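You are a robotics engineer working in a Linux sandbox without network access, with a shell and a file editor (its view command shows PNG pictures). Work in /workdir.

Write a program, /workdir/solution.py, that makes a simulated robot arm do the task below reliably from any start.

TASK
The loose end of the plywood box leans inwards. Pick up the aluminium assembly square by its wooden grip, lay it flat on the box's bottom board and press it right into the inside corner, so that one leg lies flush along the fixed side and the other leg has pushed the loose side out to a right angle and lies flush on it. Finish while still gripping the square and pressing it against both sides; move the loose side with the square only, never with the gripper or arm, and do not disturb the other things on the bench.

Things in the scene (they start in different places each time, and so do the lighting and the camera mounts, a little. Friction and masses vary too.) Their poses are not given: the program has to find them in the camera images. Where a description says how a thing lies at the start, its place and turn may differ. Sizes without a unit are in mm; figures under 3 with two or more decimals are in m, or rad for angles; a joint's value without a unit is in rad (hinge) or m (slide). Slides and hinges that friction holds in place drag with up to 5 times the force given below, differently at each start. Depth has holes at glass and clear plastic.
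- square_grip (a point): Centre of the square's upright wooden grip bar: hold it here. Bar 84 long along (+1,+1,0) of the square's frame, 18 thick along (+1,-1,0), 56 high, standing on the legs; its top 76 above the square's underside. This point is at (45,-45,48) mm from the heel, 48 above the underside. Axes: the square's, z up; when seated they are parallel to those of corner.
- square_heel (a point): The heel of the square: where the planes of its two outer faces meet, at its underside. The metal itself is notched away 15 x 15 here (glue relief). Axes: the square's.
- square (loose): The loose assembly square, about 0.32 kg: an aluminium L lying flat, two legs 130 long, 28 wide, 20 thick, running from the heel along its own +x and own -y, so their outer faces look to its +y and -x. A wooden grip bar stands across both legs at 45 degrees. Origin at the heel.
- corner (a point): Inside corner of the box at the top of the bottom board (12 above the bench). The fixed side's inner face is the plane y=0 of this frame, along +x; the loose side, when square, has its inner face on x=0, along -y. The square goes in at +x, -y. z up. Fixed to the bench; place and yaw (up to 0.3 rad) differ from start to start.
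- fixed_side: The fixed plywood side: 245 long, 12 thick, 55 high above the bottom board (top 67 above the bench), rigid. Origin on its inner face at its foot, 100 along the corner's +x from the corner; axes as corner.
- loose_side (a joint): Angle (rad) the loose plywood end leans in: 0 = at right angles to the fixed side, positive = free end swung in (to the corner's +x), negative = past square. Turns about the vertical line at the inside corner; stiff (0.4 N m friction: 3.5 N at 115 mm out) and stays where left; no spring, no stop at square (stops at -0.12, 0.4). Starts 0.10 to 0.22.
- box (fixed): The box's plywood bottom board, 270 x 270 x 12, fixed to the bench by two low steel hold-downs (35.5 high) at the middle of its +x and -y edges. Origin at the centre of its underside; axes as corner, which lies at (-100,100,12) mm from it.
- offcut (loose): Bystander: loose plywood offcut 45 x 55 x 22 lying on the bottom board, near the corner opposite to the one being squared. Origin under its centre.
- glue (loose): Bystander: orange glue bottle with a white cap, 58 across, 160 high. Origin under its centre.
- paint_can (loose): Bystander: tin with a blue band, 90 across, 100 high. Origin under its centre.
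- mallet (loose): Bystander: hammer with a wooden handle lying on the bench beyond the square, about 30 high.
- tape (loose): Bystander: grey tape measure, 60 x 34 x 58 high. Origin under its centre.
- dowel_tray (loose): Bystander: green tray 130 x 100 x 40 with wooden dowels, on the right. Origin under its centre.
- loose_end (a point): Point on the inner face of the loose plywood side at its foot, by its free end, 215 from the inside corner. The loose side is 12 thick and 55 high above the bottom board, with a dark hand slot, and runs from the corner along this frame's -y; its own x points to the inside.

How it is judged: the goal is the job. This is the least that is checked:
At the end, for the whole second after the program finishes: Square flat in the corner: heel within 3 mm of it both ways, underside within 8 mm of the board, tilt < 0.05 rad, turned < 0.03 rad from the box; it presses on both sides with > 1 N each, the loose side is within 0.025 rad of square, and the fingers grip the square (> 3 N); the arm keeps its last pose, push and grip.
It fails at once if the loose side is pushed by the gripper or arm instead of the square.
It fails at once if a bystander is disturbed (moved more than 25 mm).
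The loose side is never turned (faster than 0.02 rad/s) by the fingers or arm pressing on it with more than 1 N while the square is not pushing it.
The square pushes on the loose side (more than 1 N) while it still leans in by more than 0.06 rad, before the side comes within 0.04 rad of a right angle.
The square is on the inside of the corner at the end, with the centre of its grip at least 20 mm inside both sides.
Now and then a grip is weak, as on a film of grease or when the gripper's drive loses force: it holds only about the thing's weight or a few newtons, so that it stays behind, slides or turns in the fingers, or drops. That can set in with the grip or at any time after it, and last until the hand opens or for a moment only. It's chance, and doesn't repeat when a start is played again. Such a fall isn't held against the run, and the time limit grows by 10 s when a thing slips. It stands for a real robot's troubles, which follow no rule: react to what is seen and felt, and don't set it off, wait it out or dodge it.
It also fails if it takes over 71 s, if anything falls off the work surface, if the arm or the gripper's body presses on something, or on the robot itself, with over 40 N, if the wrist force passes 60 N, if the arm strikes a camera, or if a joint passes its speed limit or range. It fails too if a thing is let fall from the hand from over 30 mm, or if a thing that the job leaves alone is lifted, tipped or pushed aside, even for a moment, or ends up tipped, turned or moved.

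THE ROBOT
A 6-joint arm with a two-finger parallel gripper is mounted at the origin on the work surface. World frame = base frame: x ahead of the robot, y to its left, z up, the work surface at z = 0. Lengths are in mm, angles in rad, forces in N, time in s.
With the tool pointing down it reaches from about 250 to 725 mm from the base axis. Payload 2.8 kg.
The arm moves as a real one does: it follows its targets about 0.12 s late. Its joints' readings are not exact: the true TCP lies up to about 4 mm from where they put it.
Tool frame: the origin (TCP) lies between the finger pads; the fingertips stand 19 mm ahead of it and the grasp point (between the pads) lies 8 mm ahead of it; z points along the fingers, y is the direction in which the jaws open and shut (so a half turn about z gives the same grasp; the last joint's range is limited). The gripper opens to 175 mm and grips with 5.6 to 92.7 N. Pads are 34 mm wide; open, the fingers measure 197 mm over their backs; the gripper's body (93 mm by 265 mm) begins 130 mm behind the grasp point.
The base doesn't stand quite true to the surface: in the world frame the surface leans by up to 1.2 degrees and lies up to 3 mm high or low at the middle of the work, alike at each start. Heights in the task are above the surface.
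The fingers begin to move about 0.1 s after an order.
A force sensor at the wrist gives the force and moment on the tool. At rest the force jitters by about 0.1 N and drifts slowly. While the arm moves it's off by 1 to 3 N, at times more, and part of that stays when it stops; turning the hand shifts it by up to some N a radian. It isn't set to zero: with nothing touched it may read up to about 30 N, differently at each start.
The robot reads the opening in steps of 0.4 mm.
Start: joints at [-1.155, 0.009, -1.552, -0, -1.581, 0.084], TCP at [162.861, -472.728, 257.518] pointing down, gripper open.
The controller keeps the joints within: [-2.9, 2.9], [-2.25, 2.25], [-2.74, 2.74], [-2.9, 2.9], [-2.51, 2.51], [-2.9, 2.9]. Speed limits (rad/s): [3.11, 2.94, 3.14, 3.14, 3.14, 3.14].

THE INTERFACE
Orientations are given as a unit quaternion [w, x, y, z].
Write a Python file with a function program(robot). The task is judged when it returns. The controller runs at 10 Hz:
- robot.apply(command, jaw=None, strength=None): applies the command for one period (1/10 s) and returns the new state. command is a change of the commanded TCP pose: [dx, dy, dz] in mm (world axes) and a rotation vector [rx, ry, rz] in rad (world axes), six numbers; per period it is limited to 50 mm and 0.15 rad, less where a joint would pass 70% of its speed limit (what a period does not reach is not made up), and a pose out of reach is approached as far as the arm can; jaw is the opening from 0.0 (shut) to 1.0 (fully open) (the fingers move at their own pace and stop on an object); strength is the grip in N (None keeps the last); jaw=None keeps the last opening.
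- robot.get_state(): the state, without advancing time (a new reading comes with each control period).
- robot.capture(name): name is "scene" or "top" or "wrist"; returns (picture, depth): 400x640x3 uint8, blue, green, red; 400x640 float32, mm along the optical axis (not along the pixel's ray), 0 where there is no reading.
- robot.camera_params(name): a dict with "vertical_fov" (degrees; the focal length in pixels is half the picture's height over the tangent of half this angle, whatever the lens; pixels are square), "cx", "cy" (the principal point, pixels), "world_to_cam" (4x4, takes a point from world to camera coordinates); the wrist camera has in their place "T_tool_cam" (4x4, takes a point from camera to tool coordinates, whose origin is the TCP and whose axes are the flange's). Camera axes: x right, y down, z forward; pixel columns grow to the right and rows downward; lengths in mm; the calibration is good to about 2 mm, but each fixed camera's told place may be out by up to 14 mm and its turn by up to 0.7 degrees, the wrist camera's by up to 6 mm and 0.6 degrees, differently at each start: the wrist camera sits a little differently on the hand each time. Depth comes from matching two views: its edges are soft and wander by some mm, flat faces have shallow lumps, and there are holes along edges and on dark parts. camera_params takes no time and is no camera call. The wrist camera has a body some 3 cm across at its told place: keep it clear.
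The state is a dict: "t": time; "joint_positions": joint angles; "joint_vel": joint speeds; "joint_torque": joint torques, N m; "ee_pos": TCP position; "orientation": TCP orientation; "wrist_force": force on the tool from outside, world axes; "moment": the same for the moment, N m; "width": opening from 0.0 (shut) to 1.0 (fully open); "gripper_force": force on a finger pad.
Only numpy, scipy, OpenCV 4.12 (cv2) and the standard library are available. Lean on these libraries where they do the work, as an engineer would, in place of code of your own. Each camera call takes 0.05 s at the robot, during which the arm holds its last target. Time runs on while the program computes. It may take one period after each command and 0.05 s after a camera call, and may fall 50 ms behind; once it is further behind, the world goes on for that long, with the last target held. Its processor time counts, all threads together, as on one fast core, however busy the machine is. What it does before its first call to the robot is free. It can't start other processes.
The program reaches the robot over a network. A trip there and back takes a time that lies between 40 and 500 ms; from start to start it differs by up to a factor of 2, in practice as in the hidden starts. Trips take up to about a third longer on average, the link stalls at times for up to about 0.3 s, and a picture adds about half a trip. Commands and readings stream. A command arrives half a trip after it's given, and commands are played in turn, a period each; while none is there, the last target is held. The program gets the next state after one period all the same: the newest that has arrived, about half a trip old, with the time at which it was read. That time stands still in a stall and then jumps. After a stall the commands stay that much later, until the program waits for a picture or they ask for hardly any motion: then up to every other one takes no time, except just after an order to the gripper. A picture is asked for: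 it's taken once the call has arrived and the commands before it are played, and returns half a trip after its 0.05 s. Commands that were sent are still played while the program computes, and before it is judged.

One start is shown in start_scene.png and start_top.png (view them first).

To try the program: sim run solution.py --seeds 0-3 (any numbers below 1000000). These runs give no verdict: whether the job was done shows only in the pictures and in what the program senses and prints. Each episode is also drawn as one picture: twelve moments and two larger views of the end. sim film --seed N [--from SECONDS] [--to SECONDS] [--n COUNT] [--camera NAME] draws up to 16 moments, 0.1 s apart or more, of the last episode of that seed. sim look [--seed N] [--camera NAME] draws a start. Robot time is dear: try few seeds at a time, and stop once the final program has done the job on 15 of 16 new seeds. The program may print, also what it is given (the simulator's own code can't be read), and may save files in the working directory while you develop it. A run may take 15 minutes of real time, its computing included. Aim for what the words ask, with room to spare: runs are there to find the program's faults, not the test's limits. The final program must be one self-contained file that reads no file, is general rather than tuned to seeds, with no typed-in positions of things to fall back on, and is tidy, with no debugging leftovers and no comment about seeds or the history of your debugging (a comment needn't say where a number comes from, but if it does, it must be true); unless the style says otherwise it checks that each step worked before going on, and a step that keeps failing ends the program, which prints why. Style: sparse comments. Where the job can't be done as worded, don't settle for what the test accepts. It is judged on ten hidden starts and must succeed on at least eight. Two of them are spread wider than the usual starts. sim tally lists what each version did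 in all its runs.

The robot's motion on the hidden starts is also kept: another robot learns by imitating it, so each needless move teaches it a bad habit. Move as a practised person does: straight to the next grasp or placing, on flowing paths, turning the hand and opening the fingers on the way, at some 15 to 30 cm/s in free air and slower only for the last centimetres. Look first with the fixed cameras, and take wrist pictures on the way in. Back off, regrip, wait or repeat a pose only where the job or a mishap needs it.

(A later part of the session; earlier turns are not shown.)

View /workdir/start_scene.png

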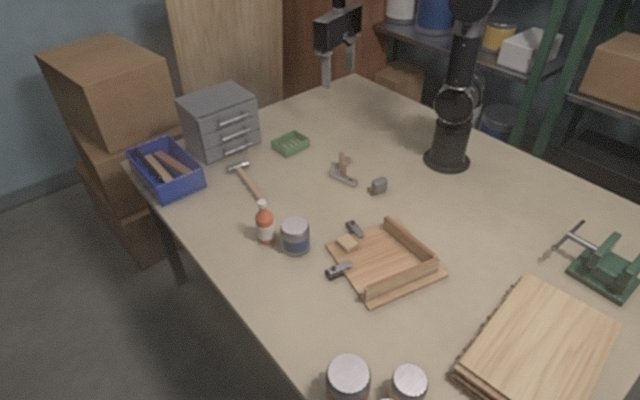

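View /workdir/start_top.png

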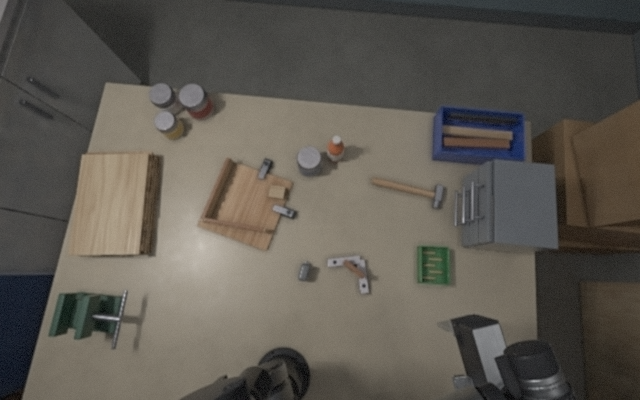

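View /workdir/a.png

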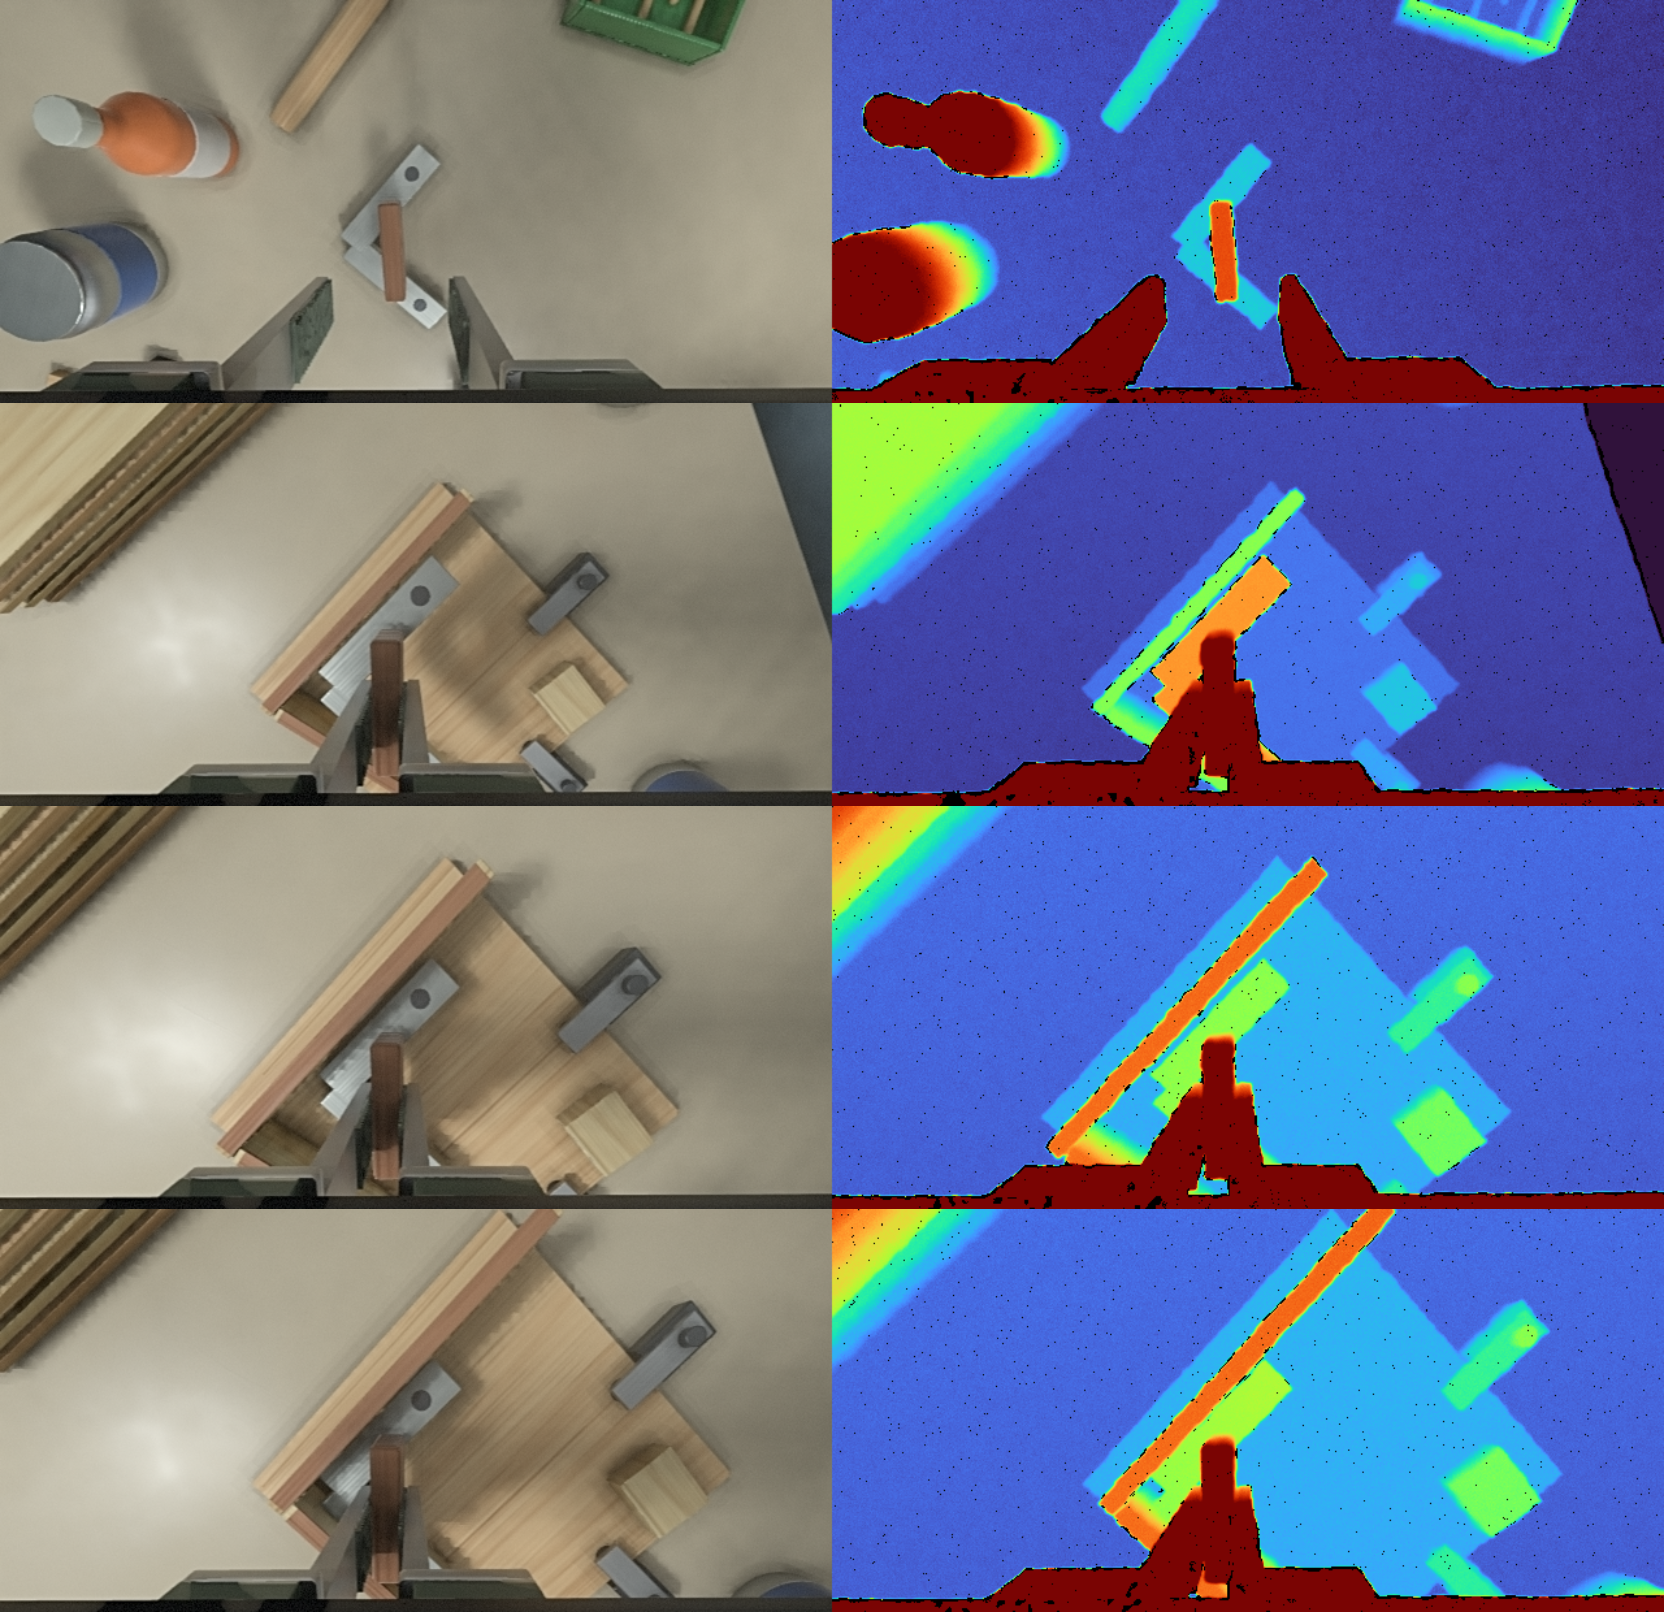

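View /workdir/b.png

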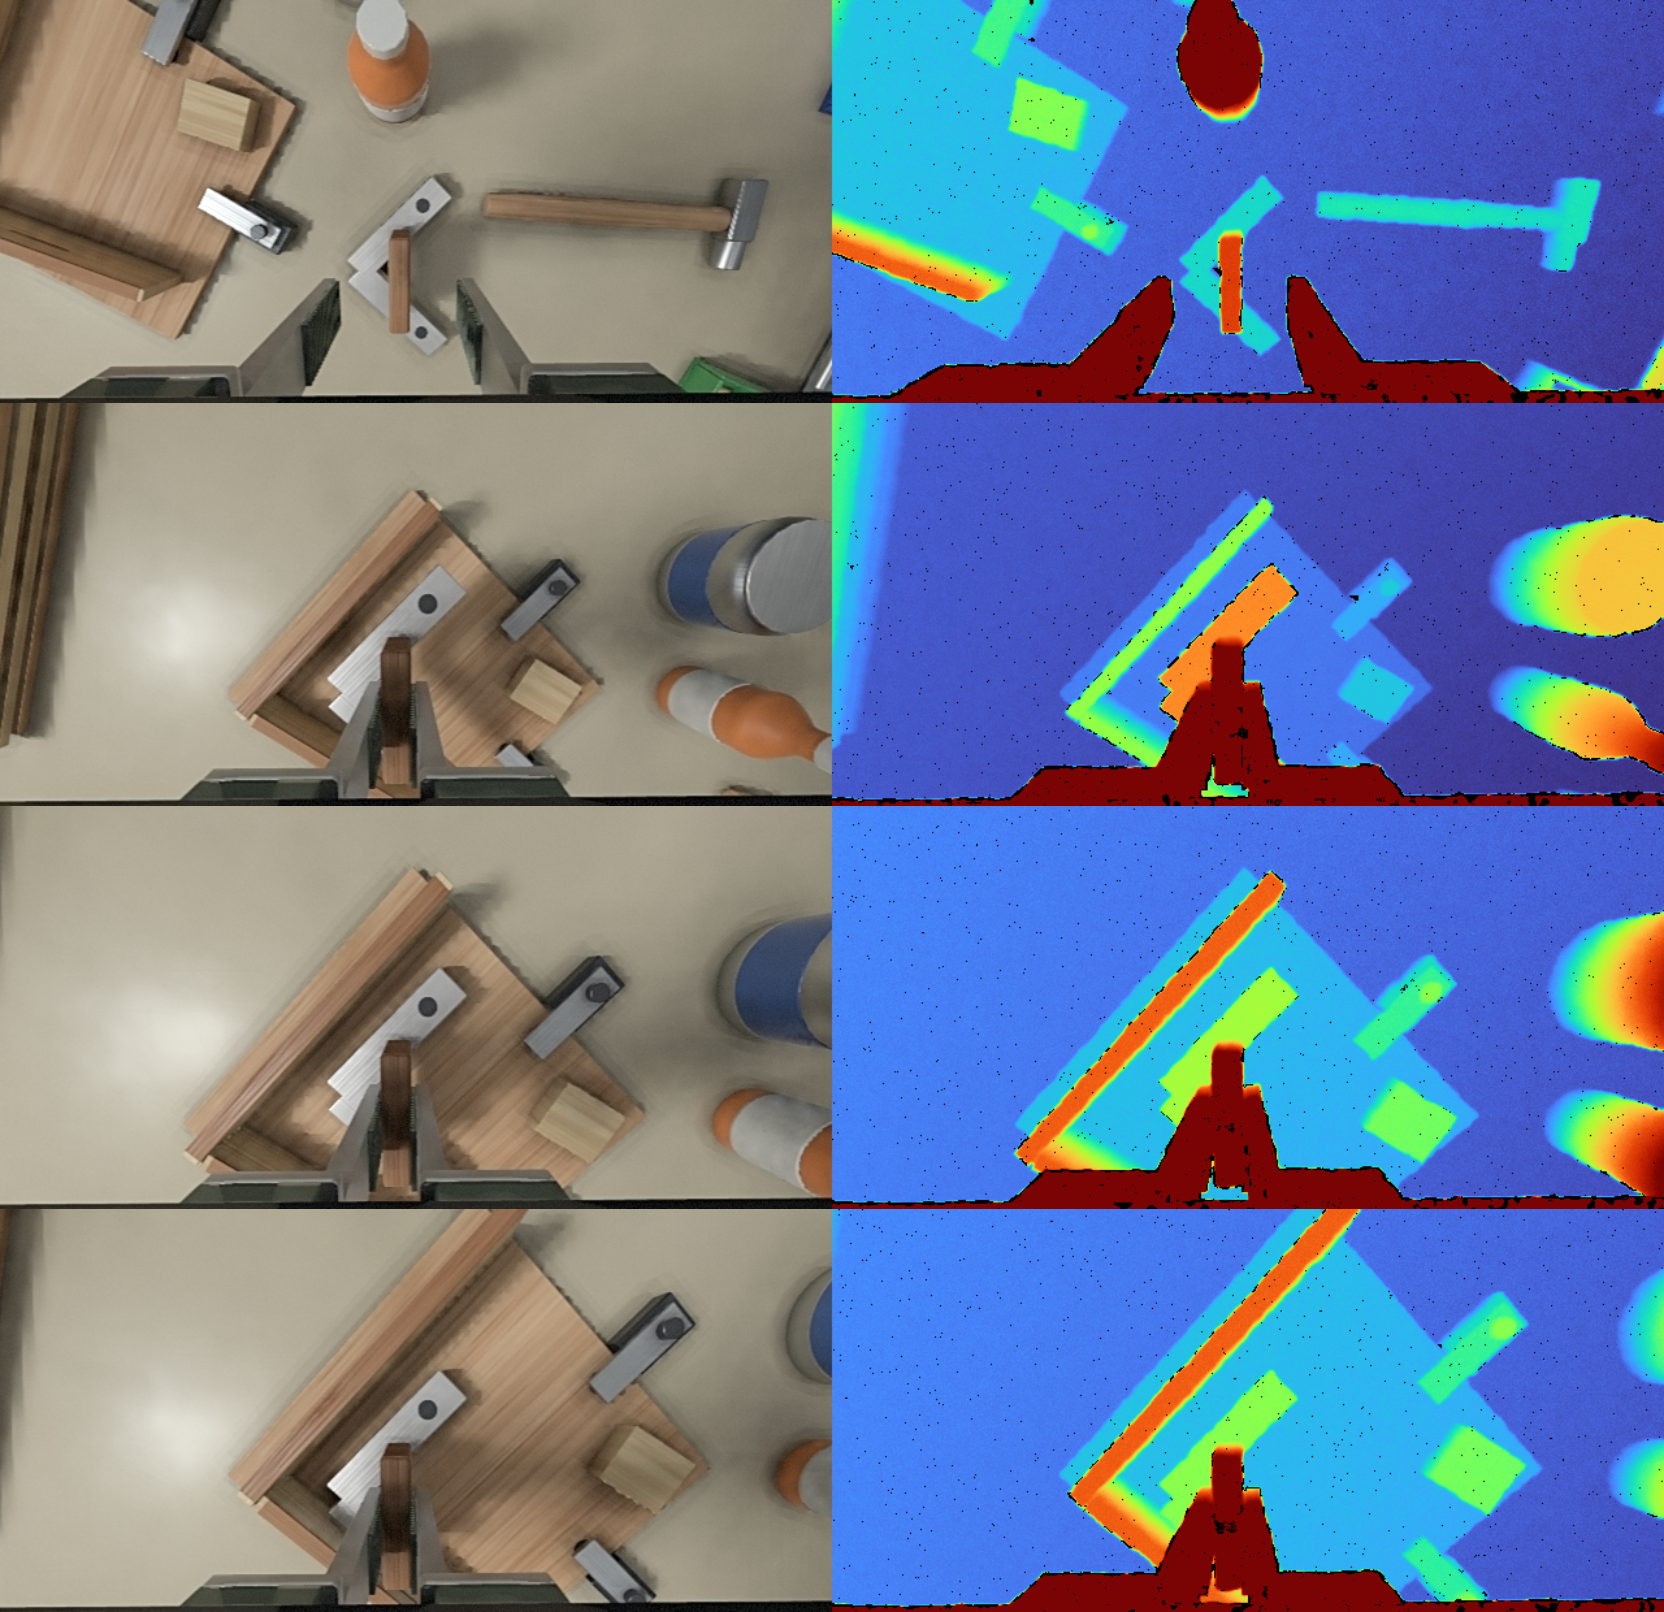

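```bash
cd /workdir; cat > solution.py <<'E'
"""Square up the loose end of a plywood box with an assembly square.

Lengths are in mm, angles in rad, forces in N. Poses are 4x4 matrices.
"""
import cv2
import numpy as np
from numpy.linalg import inv, norm
from scipy import ndimage
from scipy.optimize import least_squares
from scipy.spatial import cKDTree
from scipy.spatial.transform import Rotation

cv2.setNumThreads(1)


# Geometry

def rot(vector):
    return Rotation.from_rotvec(vector).as_matrix()


def rotvec(matrix):
    return Rotation.from_matrix(matrix).as_rotvec()


def pose(position=(0, 0, 0), rotation=np.eye(3)):
    T = np.eye(4)
    T[:3, :3], T[:3, 3] = rotation, position
    return T


def turn(yaw):
    c, s = np.cos(yaw), np.sin(yaw)
    return np.array([[c, -s, 0], [s, c, 0], [0, 0, 1]])


def transform(T, points):
    return np.asarray(points) @ T[:3, :3].T + T[:3, 3]


def yaw_of(T):
    return np.arctan2(T[1, 0] - T[0, 1], T[0, 0] + T[1, 1])


def tilt_of(T):
    return np.arccos(np.clip(T[2, 2], -1, 1))


def upright(normal):
    """The smallest rotation that takes z to the unit vector normal."""
    return Rotation.align_vectors([normal], [[0, 0, 1]])[0].as_matrix()


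def thin(points, count):
    return points[np.linspace(0, len(points) - 1, min(count, len(points))).astype(int)]


def block(low, high, frame=np.eye(4)):
    low, high = np.array(low, float), np.array(high, float)
    return inv(frame @ pose((low + high) / 2)), (high - low) / 2


def distance(blocks, points):
    """Signed distance from points to a union of blocks."""
    best = np.inf
    for to_block, half in blocks:
        x, y, z = np.abs(to_block[:3, :3] @ points.T + to_block[:3, 3:]) - half[:, None]
        outside = np.sqrt(np.maximum(x, 0) ** 2 + np.maximum(y, 0) ** 2 + np.maximum(z, 0) ** 2)
        best = np.minimum(best, outside + np.minimum(np.maximum(np.maximum(x, y), z), 0))
    return best


# Models: the square in its heel frame, the box in its corner frame

LEG, BAR_THICKNESS, BOARD, SIDE_HEIGHT = 130, 18, 12, 55
BAR = pose((45, -45, 48), turn(np.pi / 4))
BAR_TOP = transform(BAR, (0, 0, 28))
SQUARE = [block((15, -28, 0), (LEG, 0, 20)), block((0, -LEG, 0), (28, -15, 20)),
          block((-42, -9, -28), (42, 9, 28), BAR)]
DOWN = np.diag([1.0, -1, -1])
GRASP = BAR @ pose((0, 0, 8), DOWN)


def both_legs(points):
    return [q for a, b, z in points for q in ((a, -b, z), (b, -a, z))]


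ON_SQUARE = np.vstack([
    transform(BAR, [(x, 0, 28) for x in np.linspace(-36, 36, 8)]),
    both_legs([(a, 14, 20) for a in (25, 42, 95, 108, 121)])])
OFF_SQUARE = np.vstack([
    transform(BAR, [(x, y, 16) for x in (-30, 0, 30) for y in (-22, 22)] + [(-56, 0, 16), (56, 0, 16)]),
    both_legs([(30, -13, 12), (70, -13, 12), (115, -13, 12), (115, 42, 12), (143, 14, 12)])])


def box_blocks(lean):
    return [block((-12, 0, 0), (233, 12, SIDE_HEIGHT)),
            block((-12, -220, 0), (0, 0, SIDE_HEIGHT), pose(rotation=turn(lean))),
            block((-35, -235, -BOARD), (235, 35, 0))]


# Perception

class View:
    """A depth picture as world points, without those on the hand."""

    def __init__(self, depth, params, tool=None, opening=0):
        self.depth, self.tool = depth.copy(), tool
        self.focal = depth.shape[0] / 2 / np.tan(np.radians(params["vertical_fov"]) / 2)
        self.centre = np.array([params["cx"], params["cy"]])
        v, u = np.indices(depth.shape)
        local = np.dstack([(u - self.centre[0]) / self.focal * depth,
                           (v - self.centre[1]) / self.focal * depth, depth])
        if tool is None:
            self.camera = inv(params["world_to_cam"])
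        else:
            self.camera = tool @ params["T_tool_cam"]
            x, y, z = transform(params["T_tool_cam"], local).transpose(2, 0, 1)
            fingers = (abs(x) < 26) & (abs(abs(y) - opening / 2 - 8) < 18) & (z < 27)
            hand = (depth > 0) & (fingers | (z < -50))
            self.depth[cv2.dilate(hand.astype(np.uint8), np.ones((7, 7), np.uint8)) > 0] = 0
        self.points = transform(self.camera, local[self.depth > 0])

    def beyond(self, points):
        """How far the seen surface lies behind each point; NaN where nothing is seen."""
        local = transform(inv(self.camera), points)
        u, v = (np.rint(local[..., i] / local[..., 2] * self.focal + self.centre[i]).astype(int)
                for i in (0, 1))
        rows, cols = self.depth.shape
        seen = self.depth[v.clip(0, rows - 1), u.clip(0, cols - 1)]
        known = (seen > 0) & (u >= 0) & (u < cols) & (v >= 0) & (v < rows)
        return np.where(known, seen - local[..., 2], np.nan)


def find_bench(view):
    """The bench's frame: the world frame tilted and shifted onto the surface."""
    points = thin(view.points, 20000)
    points = points[(abs(points[:, 2]) < 45) & (norm(points[:, :2], axis=1) < 850) & (points[:, 0] > 100)]
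    A = np.c_[points[:, :2], np.ones(len(points))]
    plane = np.array([0, 0, np.median(points[:, 2])])
    for tolerance in (15, 8, 5, 4, 3):
        near = abs(A @ plane - points[:, 2]) < tolerance
        plane = np.linalg.lstsq(A[near], points[near, 2], rcond=None)[0]
    normal = np.array([-plane[0], -plane[1], 1])
    return pose((0, 0, plane[2]), upright(normal / norm(normal)))


def square_match(view, rotations, positions, tolerance):
    """Agreement (up to 1) of the picture with the square at each of the given poses."""
    def gaps(samples):
        return view.beyond(np.swapaxes(rotations @ samples.T, -1, -2) + positions[..., None, :])

    on, off = gaps(ON_SQUARE), gaps(OFF_SQUARE)
    votes = (np.nansum(np.clip(1.5 - abs(on) / tolerance, -1, 1) * (on > -3 * tolerance), axis=-1)
             - (off < 0).sum(axis=-1) / 2)
    return votes / np.maximum(np.isfinite(on).sum(axis=-1), 8)


def search_square(view, tops, normals, tolerance):
    """Try each point as the middle of the bar's top, at every yaw; best poses first."""
    ahead = np.cross([0, 1, 0], normals)
    ahead /= norm(ahead, axis=1, keepdims=True)
    frames = np.stack([ahead, np.cross(normals, ahead), normals], axis=-1)
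    yaws = np.array([turn(a) for a in np.linspace(0, 2 * np.pi, 40, endpoint=False)])
    rotations = (frames[:, None] @ yaws).reshape(-1, 3, 3)
    positions = np.repeat(tops, len(yaws), axis=0) - rotations @ BAR_TOP
    match = square_match(view, rotations, positions, tolerance)
    return [(match[i], pose(positions[i], rotations[i])) for i in np.argsort(-match)[:3]]


def fit_square(view, square):
    """Refine the square's pose in a wrist picture. Returns the match and the pose."""
    nearby = view.points[norm(view.points - transform(square, (55, -55, 30)), axis=1) < 125]
    for reach, scale in ((12, 3.0), (4, 1.0)):
        points = transform(inv(square), nearby)
        points = thin(points[(distance(SQUARE, points) < reach) & (points[:, 2] > 8)], 1500)
        if len(points) < 100:
            return 0, square

        def change(x):
            return BAR @ pose(x[:3], rot(x[3:] / 60)) @ inv(BAR)

        fit = least_squares(lambda x: distance(SQUARE, transform(inv(change(x)), points)), np.zeros(6),
                            loss="soft_l1", f_scale=scale, ftol=1e-3, max_nfev=15)
        square = square @ change(fit.x)
    return square_match(view, square[:3, :3], square[:3, 3], 4), square


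def fit_side_tops(points, guess):
    """Fit (corner x, corner y, yaw, lean) to points on top of the two sides."""
    def residuals(x):
        fixed = (points[:, :2] - x[:2]) @ turn(x[2])[:2, :2]
        loose = (points[:, :2] - x[:2]) @ turn(x[2] + x[3])[:2, :2]
        return np.minimum(np.hypot(fixed[:, 1] - 6, fixed[:, 0] - fixed[:, 0].clip(-12, 233)),
                          np.hypot(loose[:, 0] + 6, loose[:, 1] - loose[:, 1].clip(-220, 0)))

    fit = least_squares(residuals, guess, loss="cauchy", f_scale=8, x_scale=[1, 1, 0.01, 0.01], ftol=1e-4)
    return fit.x, np.mean(fit.fun < 11)


def find_box(points):
    """Find the L of the two sides among points in the bench's frame. Returns corner and lean."""
    points = points[(points[:, 2] > 48) & (points[:, 2] < 80)]
    cells = ((points[:, :2] - points[:, :2].min(axis=0)) / 5).astype(int)
    grid = np.zeros(cells.max(axis=0) + 1, bool)
    grid[tuple(cells.T)] = True
    labels = ndimage.label(ndimage.binary_dilation(grid), np.ones((3, 3)))[0][tuple(cells.T)]
    best = 0.8, None
    for label in np.flatnonzero(np.bincount(labels) > 200):
        blob = thin(points[labels == label], 500)
        hull = cv2.convexHull(blob[:, :2].astype(np.float32))[:, 0]
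        spans = norm(hull[:, None] - hull, axis=2)
        a, b = hull[list(np.unravel_index(spans.argmax(), spans.shape))]
        offsets = (hull - a) @ [a[1] - b[1], b[0] - a[0]] / spans.max()
        apex = abs(offsets).argmax()
        if not (240 < spans.max() < 420 and abs(offsets[apex]) > 120):
            continue
        along = (a if offsets[apex] > 0 else b) - hull[apex]
        along = (b if offsets[apex] > 0 else a) - hull[apex]
        x, share = fit_side_tops(blob, [*hull[apex], np.arctan2(along[1], along[0]), 0.15])
        if share > best[0] and -0.15 < x[3] < 0.45:
            best = share, (pose((x[0], x[1], BOARD), turn(x[2])), x[3])
    return best[1]


def fit_box(view, corner, lean, square):
    """Refine the corner's pose and the lean in a wrist picture; None if the box doesn't show."""
    points = transform(inv(corner), view.points[::2])
    points = points[(abs(points[:, 0] - 100) < 165) & (abs(points[:, 1] + 100) < 165)]
    points = points[distance(SQUARE, transform(inv(square) @ corner, points)) > 5]
    tops = points[(abs(points[:, 2] - SIDE_HEIGHT) < 10) & (distance(box_blocks(lean)[:2], points) < 30)]
    if len(tops) < 200:
        return None
    x, _ = fit_side_tops(thin(tops, 400), [0, 0, 0, lean])
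    shift = pose((x[0], x[1], np.median(tops[:, 2]) - SIDE_HEIGHT), turn(x[2]))
    corner, points = corner @ shift, transform(inv(shift), points)
    for reach in (8, 3):
        near = points[(distance(box_blocks(lean), points) < reach) & (points[:, 2] > -6)]
        sides = near[:, 2] > 6
        near = np.vstack([thin(near[sides], 1400), thin(near[~sides], 600)])

        def residuals(x):
            gaps = distance(box_blocks(lean + x[6] / 100), (near - x[:3]) @ rot(x[3:6] / 100))
            return np.append(gaps, x[6])

        fit = least_squares(residuals, np.zeros(7), loss="soft_l1", f_scale=1.0, ftol=1e-3, max_nfev=12)
        shift = pose(fit.x[:3], rot(fit.x[3:6] / 100))
        corner, points, lean = corner @ shift, transform(inv(shift), points), lean + fit.x[6] / 100
    return (corner, lean) if np.mean(abs(fit.fun) < 2) > 0.8 else None
E
cat > t1.py <<'E'
from solution import *
import pickle,glob,time
np.set_printoptions(precision=2,suppress=True,linewidth=200)
def tool_pose(s): return pose(s['ee_pos'],Rotation.from_quat(np.roll(s['orientation'],-1)).as_matrix())
def d(T): return '%s %s'%(T[:3,3],rotvec(T[:3,:3])*1000)
tops={}
for fn in sorted(glob.glob('d/p_*.pkl')):
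    D=pickle.load(open(fn,'rb'));(im,dep),p=D['top']
    t=time.process_time()
    v=View(dep,p); B=find_bench(v); P=transform(inv(B),v.points); P=P[(norm(P[:,:2],axis=1)<850)&(P[:,0]>100)]
    bx=find_box(P); t1=time.process_time()
    c=P[(P[:,2]>62)&(P[:,2]<84)]; c[:,2]=76; n=len(c); c=thin(c,1000)
    r=search_square(v,transform(B,c),np.tile(B[:3,2],(len(c),1)),8)
    print(fn,d(bx[0]),bx[1],n,[(round(m,2),transform(T,BAR_TOP),round(yaw_of(T),2)) for m,T in r[:2]],t1-t,time.process_time()-t1)
    tops[fn]=(B,bx,r[0][1])
for fn,k in (('d/q_505.pkl','d/p_54512.pkl'),('d/q_537.pkl','d/p_83061.pkl')):
    log,pics,box=pickle.load(open(fn,'rb')); B,bx,sq=tops[k]
    for name,(im,dep,p,s) in pics.items():
        t=time.process_time()
        v=View(dep,p,tool_pose(s),s['width']*175); t0=time.process_time()
        if name.startswith('pre'):
            Bw=find_bench(v); P=transform(inv(Bw),v.points); c=v.points[(abs(P[:,2]-76)<8)&(norm(P[:,:2]-transform(sq,BAR_TOP)[:2],axis=1)<45)]; c=thin(c,150)
            r=search_square(v,c,np.tile(Bw[:3,2],(len(c),1)),5)
            m,S=fit_square(v,r[0][1]); print(name,r[0][0],m,d(S@BAR),time.process_time()-t,t0-t, s['joint_positions'],yaw_of(v.tool@pose(rotation=DOWN)),s['ee_pos'])
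            off=transform(S,BAR_TOP)-transform(inv(B)@sq,BAR_TOP); corner=pose(off)@bx[0]
        else:
            m,S=fit_square(v,v.tool@inv(GRASP)); print(name,'%.2f'%m,d(inv(v.tool@inv(GRASP)@BAR)@S@BAR),time.process_time()-t)
            if name in('box0','box','low','side','end'):
                t=time.process_time();r=fit_box(v,corner,bx[1],S); print('     box',d(r[0]),'%.3f'%r[1],' rel',d(inv(r[0])@S),time.process_time()-t)
                if name=='box':
                    Q=transform(inv(r[0]),v.points); q=Q[(abs(Q[:,2]-55)<4)&(abs(Q[:,1]-6)<4)&(Q[:,0]>-40)&(Q[:,0]<260)]; print('ends',np.percentile(q[:,0],[0,.5,99.5,100]))
E
OMP_NUM_THREADS=1 python3 t1.py
```

```text
d/p_25931.pkl [446.4  344.86  12.  ] [   0.      0.   -253.61] 0.19060189453030163 4651 [(np.float64(0.96), array([ 457.12, -154.21,   60.13]), np.float64(1.57)), (np.float64(0.95), array([ 457.12, -154.21,   60.13]), np.float64(1.73))] 0.08781239099999993 0.154338392
d/p_32804.pkl [435.81 314.55  12.  ] [   0.      0.   -146.45] 0.11739917014611473 5165 [(np.float64(0.87), array([ 620.69, -241.79,   65.78]), np.float64(1.73)), (np.float64(0.85), array([ 627.44, -246.23,   65.74]), np.float64(1.88))] 0.05474559400000001 0.11527138599999998
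d/p_34705.pkl [557.15 335.74  12.  ] [   0.      0.   -247.55] 0.13043063703038735 5043 [(np.float64(0.9), array([ 522.79, -120.  ,   89.  ]), np.float64(0.63)), (np.float64(0.85), array([ 522.79, -120.  ,   89.  ]), np.float64(0.79))] 0.04730344799999986 0.09822294100000017
d/p_54512.pkl [504.54 342.28  12.  ] [  0.     0.   270.81] 0.16217936911643424 4828 [(np.float64(0.95), array([ 565.46, -146.83,   69.03]), np.float64(-1.73)), (np.float64(0.9), array([ 563.23, -147.07,   69.03]), np.float64(-1.73))] 0.042832623000000014 0.124726793
d/p_83061.pkl [536.89 298.49  12.  ] [   0.      0.   -290.98] 0.1520822525113838 5005 [(np.float64(0.87), array([ 569.36, -117.23,   76.6 ]), np.float64(-0.47)), (np.float64(0.77), array([ 575.47, -120.78,   76.55]), np.float64(-0.63))] 0.055221040999999804 0.14417841600000014
d/p_94212.pkl [482.93 386.63  12.  ] [ 0.    0.   39.29] 0.19322823458458857 5120 [(np.float64(0.85), array([ 544.11, -139.91,   83.82]), np.float64(-0.47)), (np.float64(0.81), array([ 544.11, -139.91,   83.82]), np.float64(-0.31))] 0.06070294900000017 0.13932670999999996
pre0 1.0 1.0 [ 590.87 -156.18   46.13] [   2.83    1.15 -884.65] 0.11075589699999999 0.036049595000000156 [-0.18  0.29 -1.45  0.   -1.39  0.77] -0.9517897838446627 [ 572.33 -148.16  150.71]
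pre 1.0 1.0 [ 588.98 -157.7    46.25] [   4.72    0.89 -887.51] 0.11734779400000006 0.03750237599999995 [-0.18  0.3  -1.45  0.   -1.39  0.77] -0.9515064667167326 [ 572.49 -147.94  150.59]
open 1.00 [ 5.08 18.95 -3.51] [ 6.33  2.2  13.17] 0.05745621100000009
closed 1.00 [ 4.37  4.75 -0.2 ] [3.67 3.26 7.84] 0.05180407999999992
lift 1.00 [4.22 4.6  0.01] [-1.3   7.7  14.44] 0.05507959100000015
box0 1.00 [ 4.23  4.76 -0.13] [ 1.33  5.22 14.81] 0.05826144599999994
     box [515.28 330.41  13.33] [  6.45  -1.68 296.84] 0.167  rel [47.2  -7.05 79.23] [ -8.86   7.14 -10.85] 0.043645258999999825
box 1.00 [ 4.33  4.63 -0.23] [ 2.74  3.15 12.82] 0.06068273900000021
     box [515.48 329.58  13.67] [  7.01  -3.28 285.96] 0.164  rel [47.97 -5.47 78.79] [-6.82  8.31 -1.22] 0.04492900300000002
ends [-10.68  -8.11 231.75 233.01]
low 0.81 [ 4.27  4.78 -0.23] [ 0.62  3.62 10.76] 0.06770272300000002
     box [515.44 330.08  13.85] [  7.86  -4.11 285.58] 0.164  rel [47.64 -6.01  4.47] [-9.29  7.92 -2.41] 0.04247127199999978
side 0.83 [5.17 4.83 1.5 ] [-1.13 -8.75  9.56] 0.06135906000000002
     box [515.44 329.94  13.79] [  7.71  -3.82 285.84] 0.168  rel [49.32 -0.49  5.05] [-4.12 -3.45 -5.19] 0.04841552000000027
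end 0.78 [5.39 4.81 1.48] [ -5.   -14.82  -0.36] 0.05194518100000023
     box [515.01 330.66  14.1 ] [  7.32  -3.54 285.5 ] -0.014  rel [0.61 0.28 4.69] [  3.96 -30.49 -18.49] 0.061374740000000205
pre0 1.0 1.0 [ 561.12 -122.5    48.85] [  8.43  -3.   277.97] 0.10768920900000012 0.01896609100000024 [-0.14  0.27 -1.48  0.   -1.39 -0.42] 0.27666400434909866 [ 570.01 -122.73  150.67]
pre 1.0 1.0 [ 559.59 -123.51   48.95] [  9.09  -2.73 271.28] 0.08828323999999999 0.031119700000000083 [-0.14  0.27 -1.48  0.   -1.39 -0.42] 0.2774393177604371 [ 570.16 -122.5   150.55]
open -0.33 [ -0.34 -12.2   -4.78] [  2.72  -4.46 -37.77] 0.05123954000000008
closed 1.00 [-0.83 -0.61 -0.86] [ 8.14 -1.93  4.75] 0.04075181400000005
lift 0.88 [-0.9  -0.93 -0.81] [ 4.47 -0.94 19.39] 0.03866569799999997
box0 1.00 [-1.04 -0.92 -0.85] [ 5.56 -2.51 21.58] 0.03720712100000023
     box [524.74 303.67  16.65] [  12.22    0.76 -272.75] 0.172  rel [ 67.58 -29.43  79.17] [-6.65 -0.16  7.79] 0.03315332599999987
box 0.88 [-0.88 -1.12 -0.83] [ 5.97 -1.78 16.18] 0.038776845000000115
     box [524.67 300.9   16.64] [  12.78    0.86 -273.63] 0.165  rel [ 67.43 -26.08  79.56] [-7.1   0.1   3.42] 0.033050849999999965
ends [-10.98  -8.24 230.63 231.65]
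low 0.88 [-0.91 -0.69 -0.86] [ 6.79 -1.53  6.12] 0.039920100000000236
     box [525.19 299.99  16.55] [  12.63    1.3  -273.66] 0.163  rel [ 67.01 -25.32   5.52] [-6.47  0.43 -6.44] 0.03310948999999974
side 0.88 [-0.9  -0.76 -0.89] [ 7.12 -3.09  6.99] 0.03883005000000006
     box [525.08 299.93  16.58] [  13.4     1.42 -272.36] 0.167  rel [ 66.93 -22.66   1.25] [-5.88 -0.13 -6.99] 0.03670564799999987
end 0.81 [-1.31  0.48 -0.82] [ 5.14 -2.85  3.31] 0.053935107999999676
     box [525.34 301.31  16.7 ] [  13.64    1.52 -274.41] 0.031  rel [  4.61 -25.32   1.52] [-6.6  -4.49 -7.55] 0.05866004799999969
```

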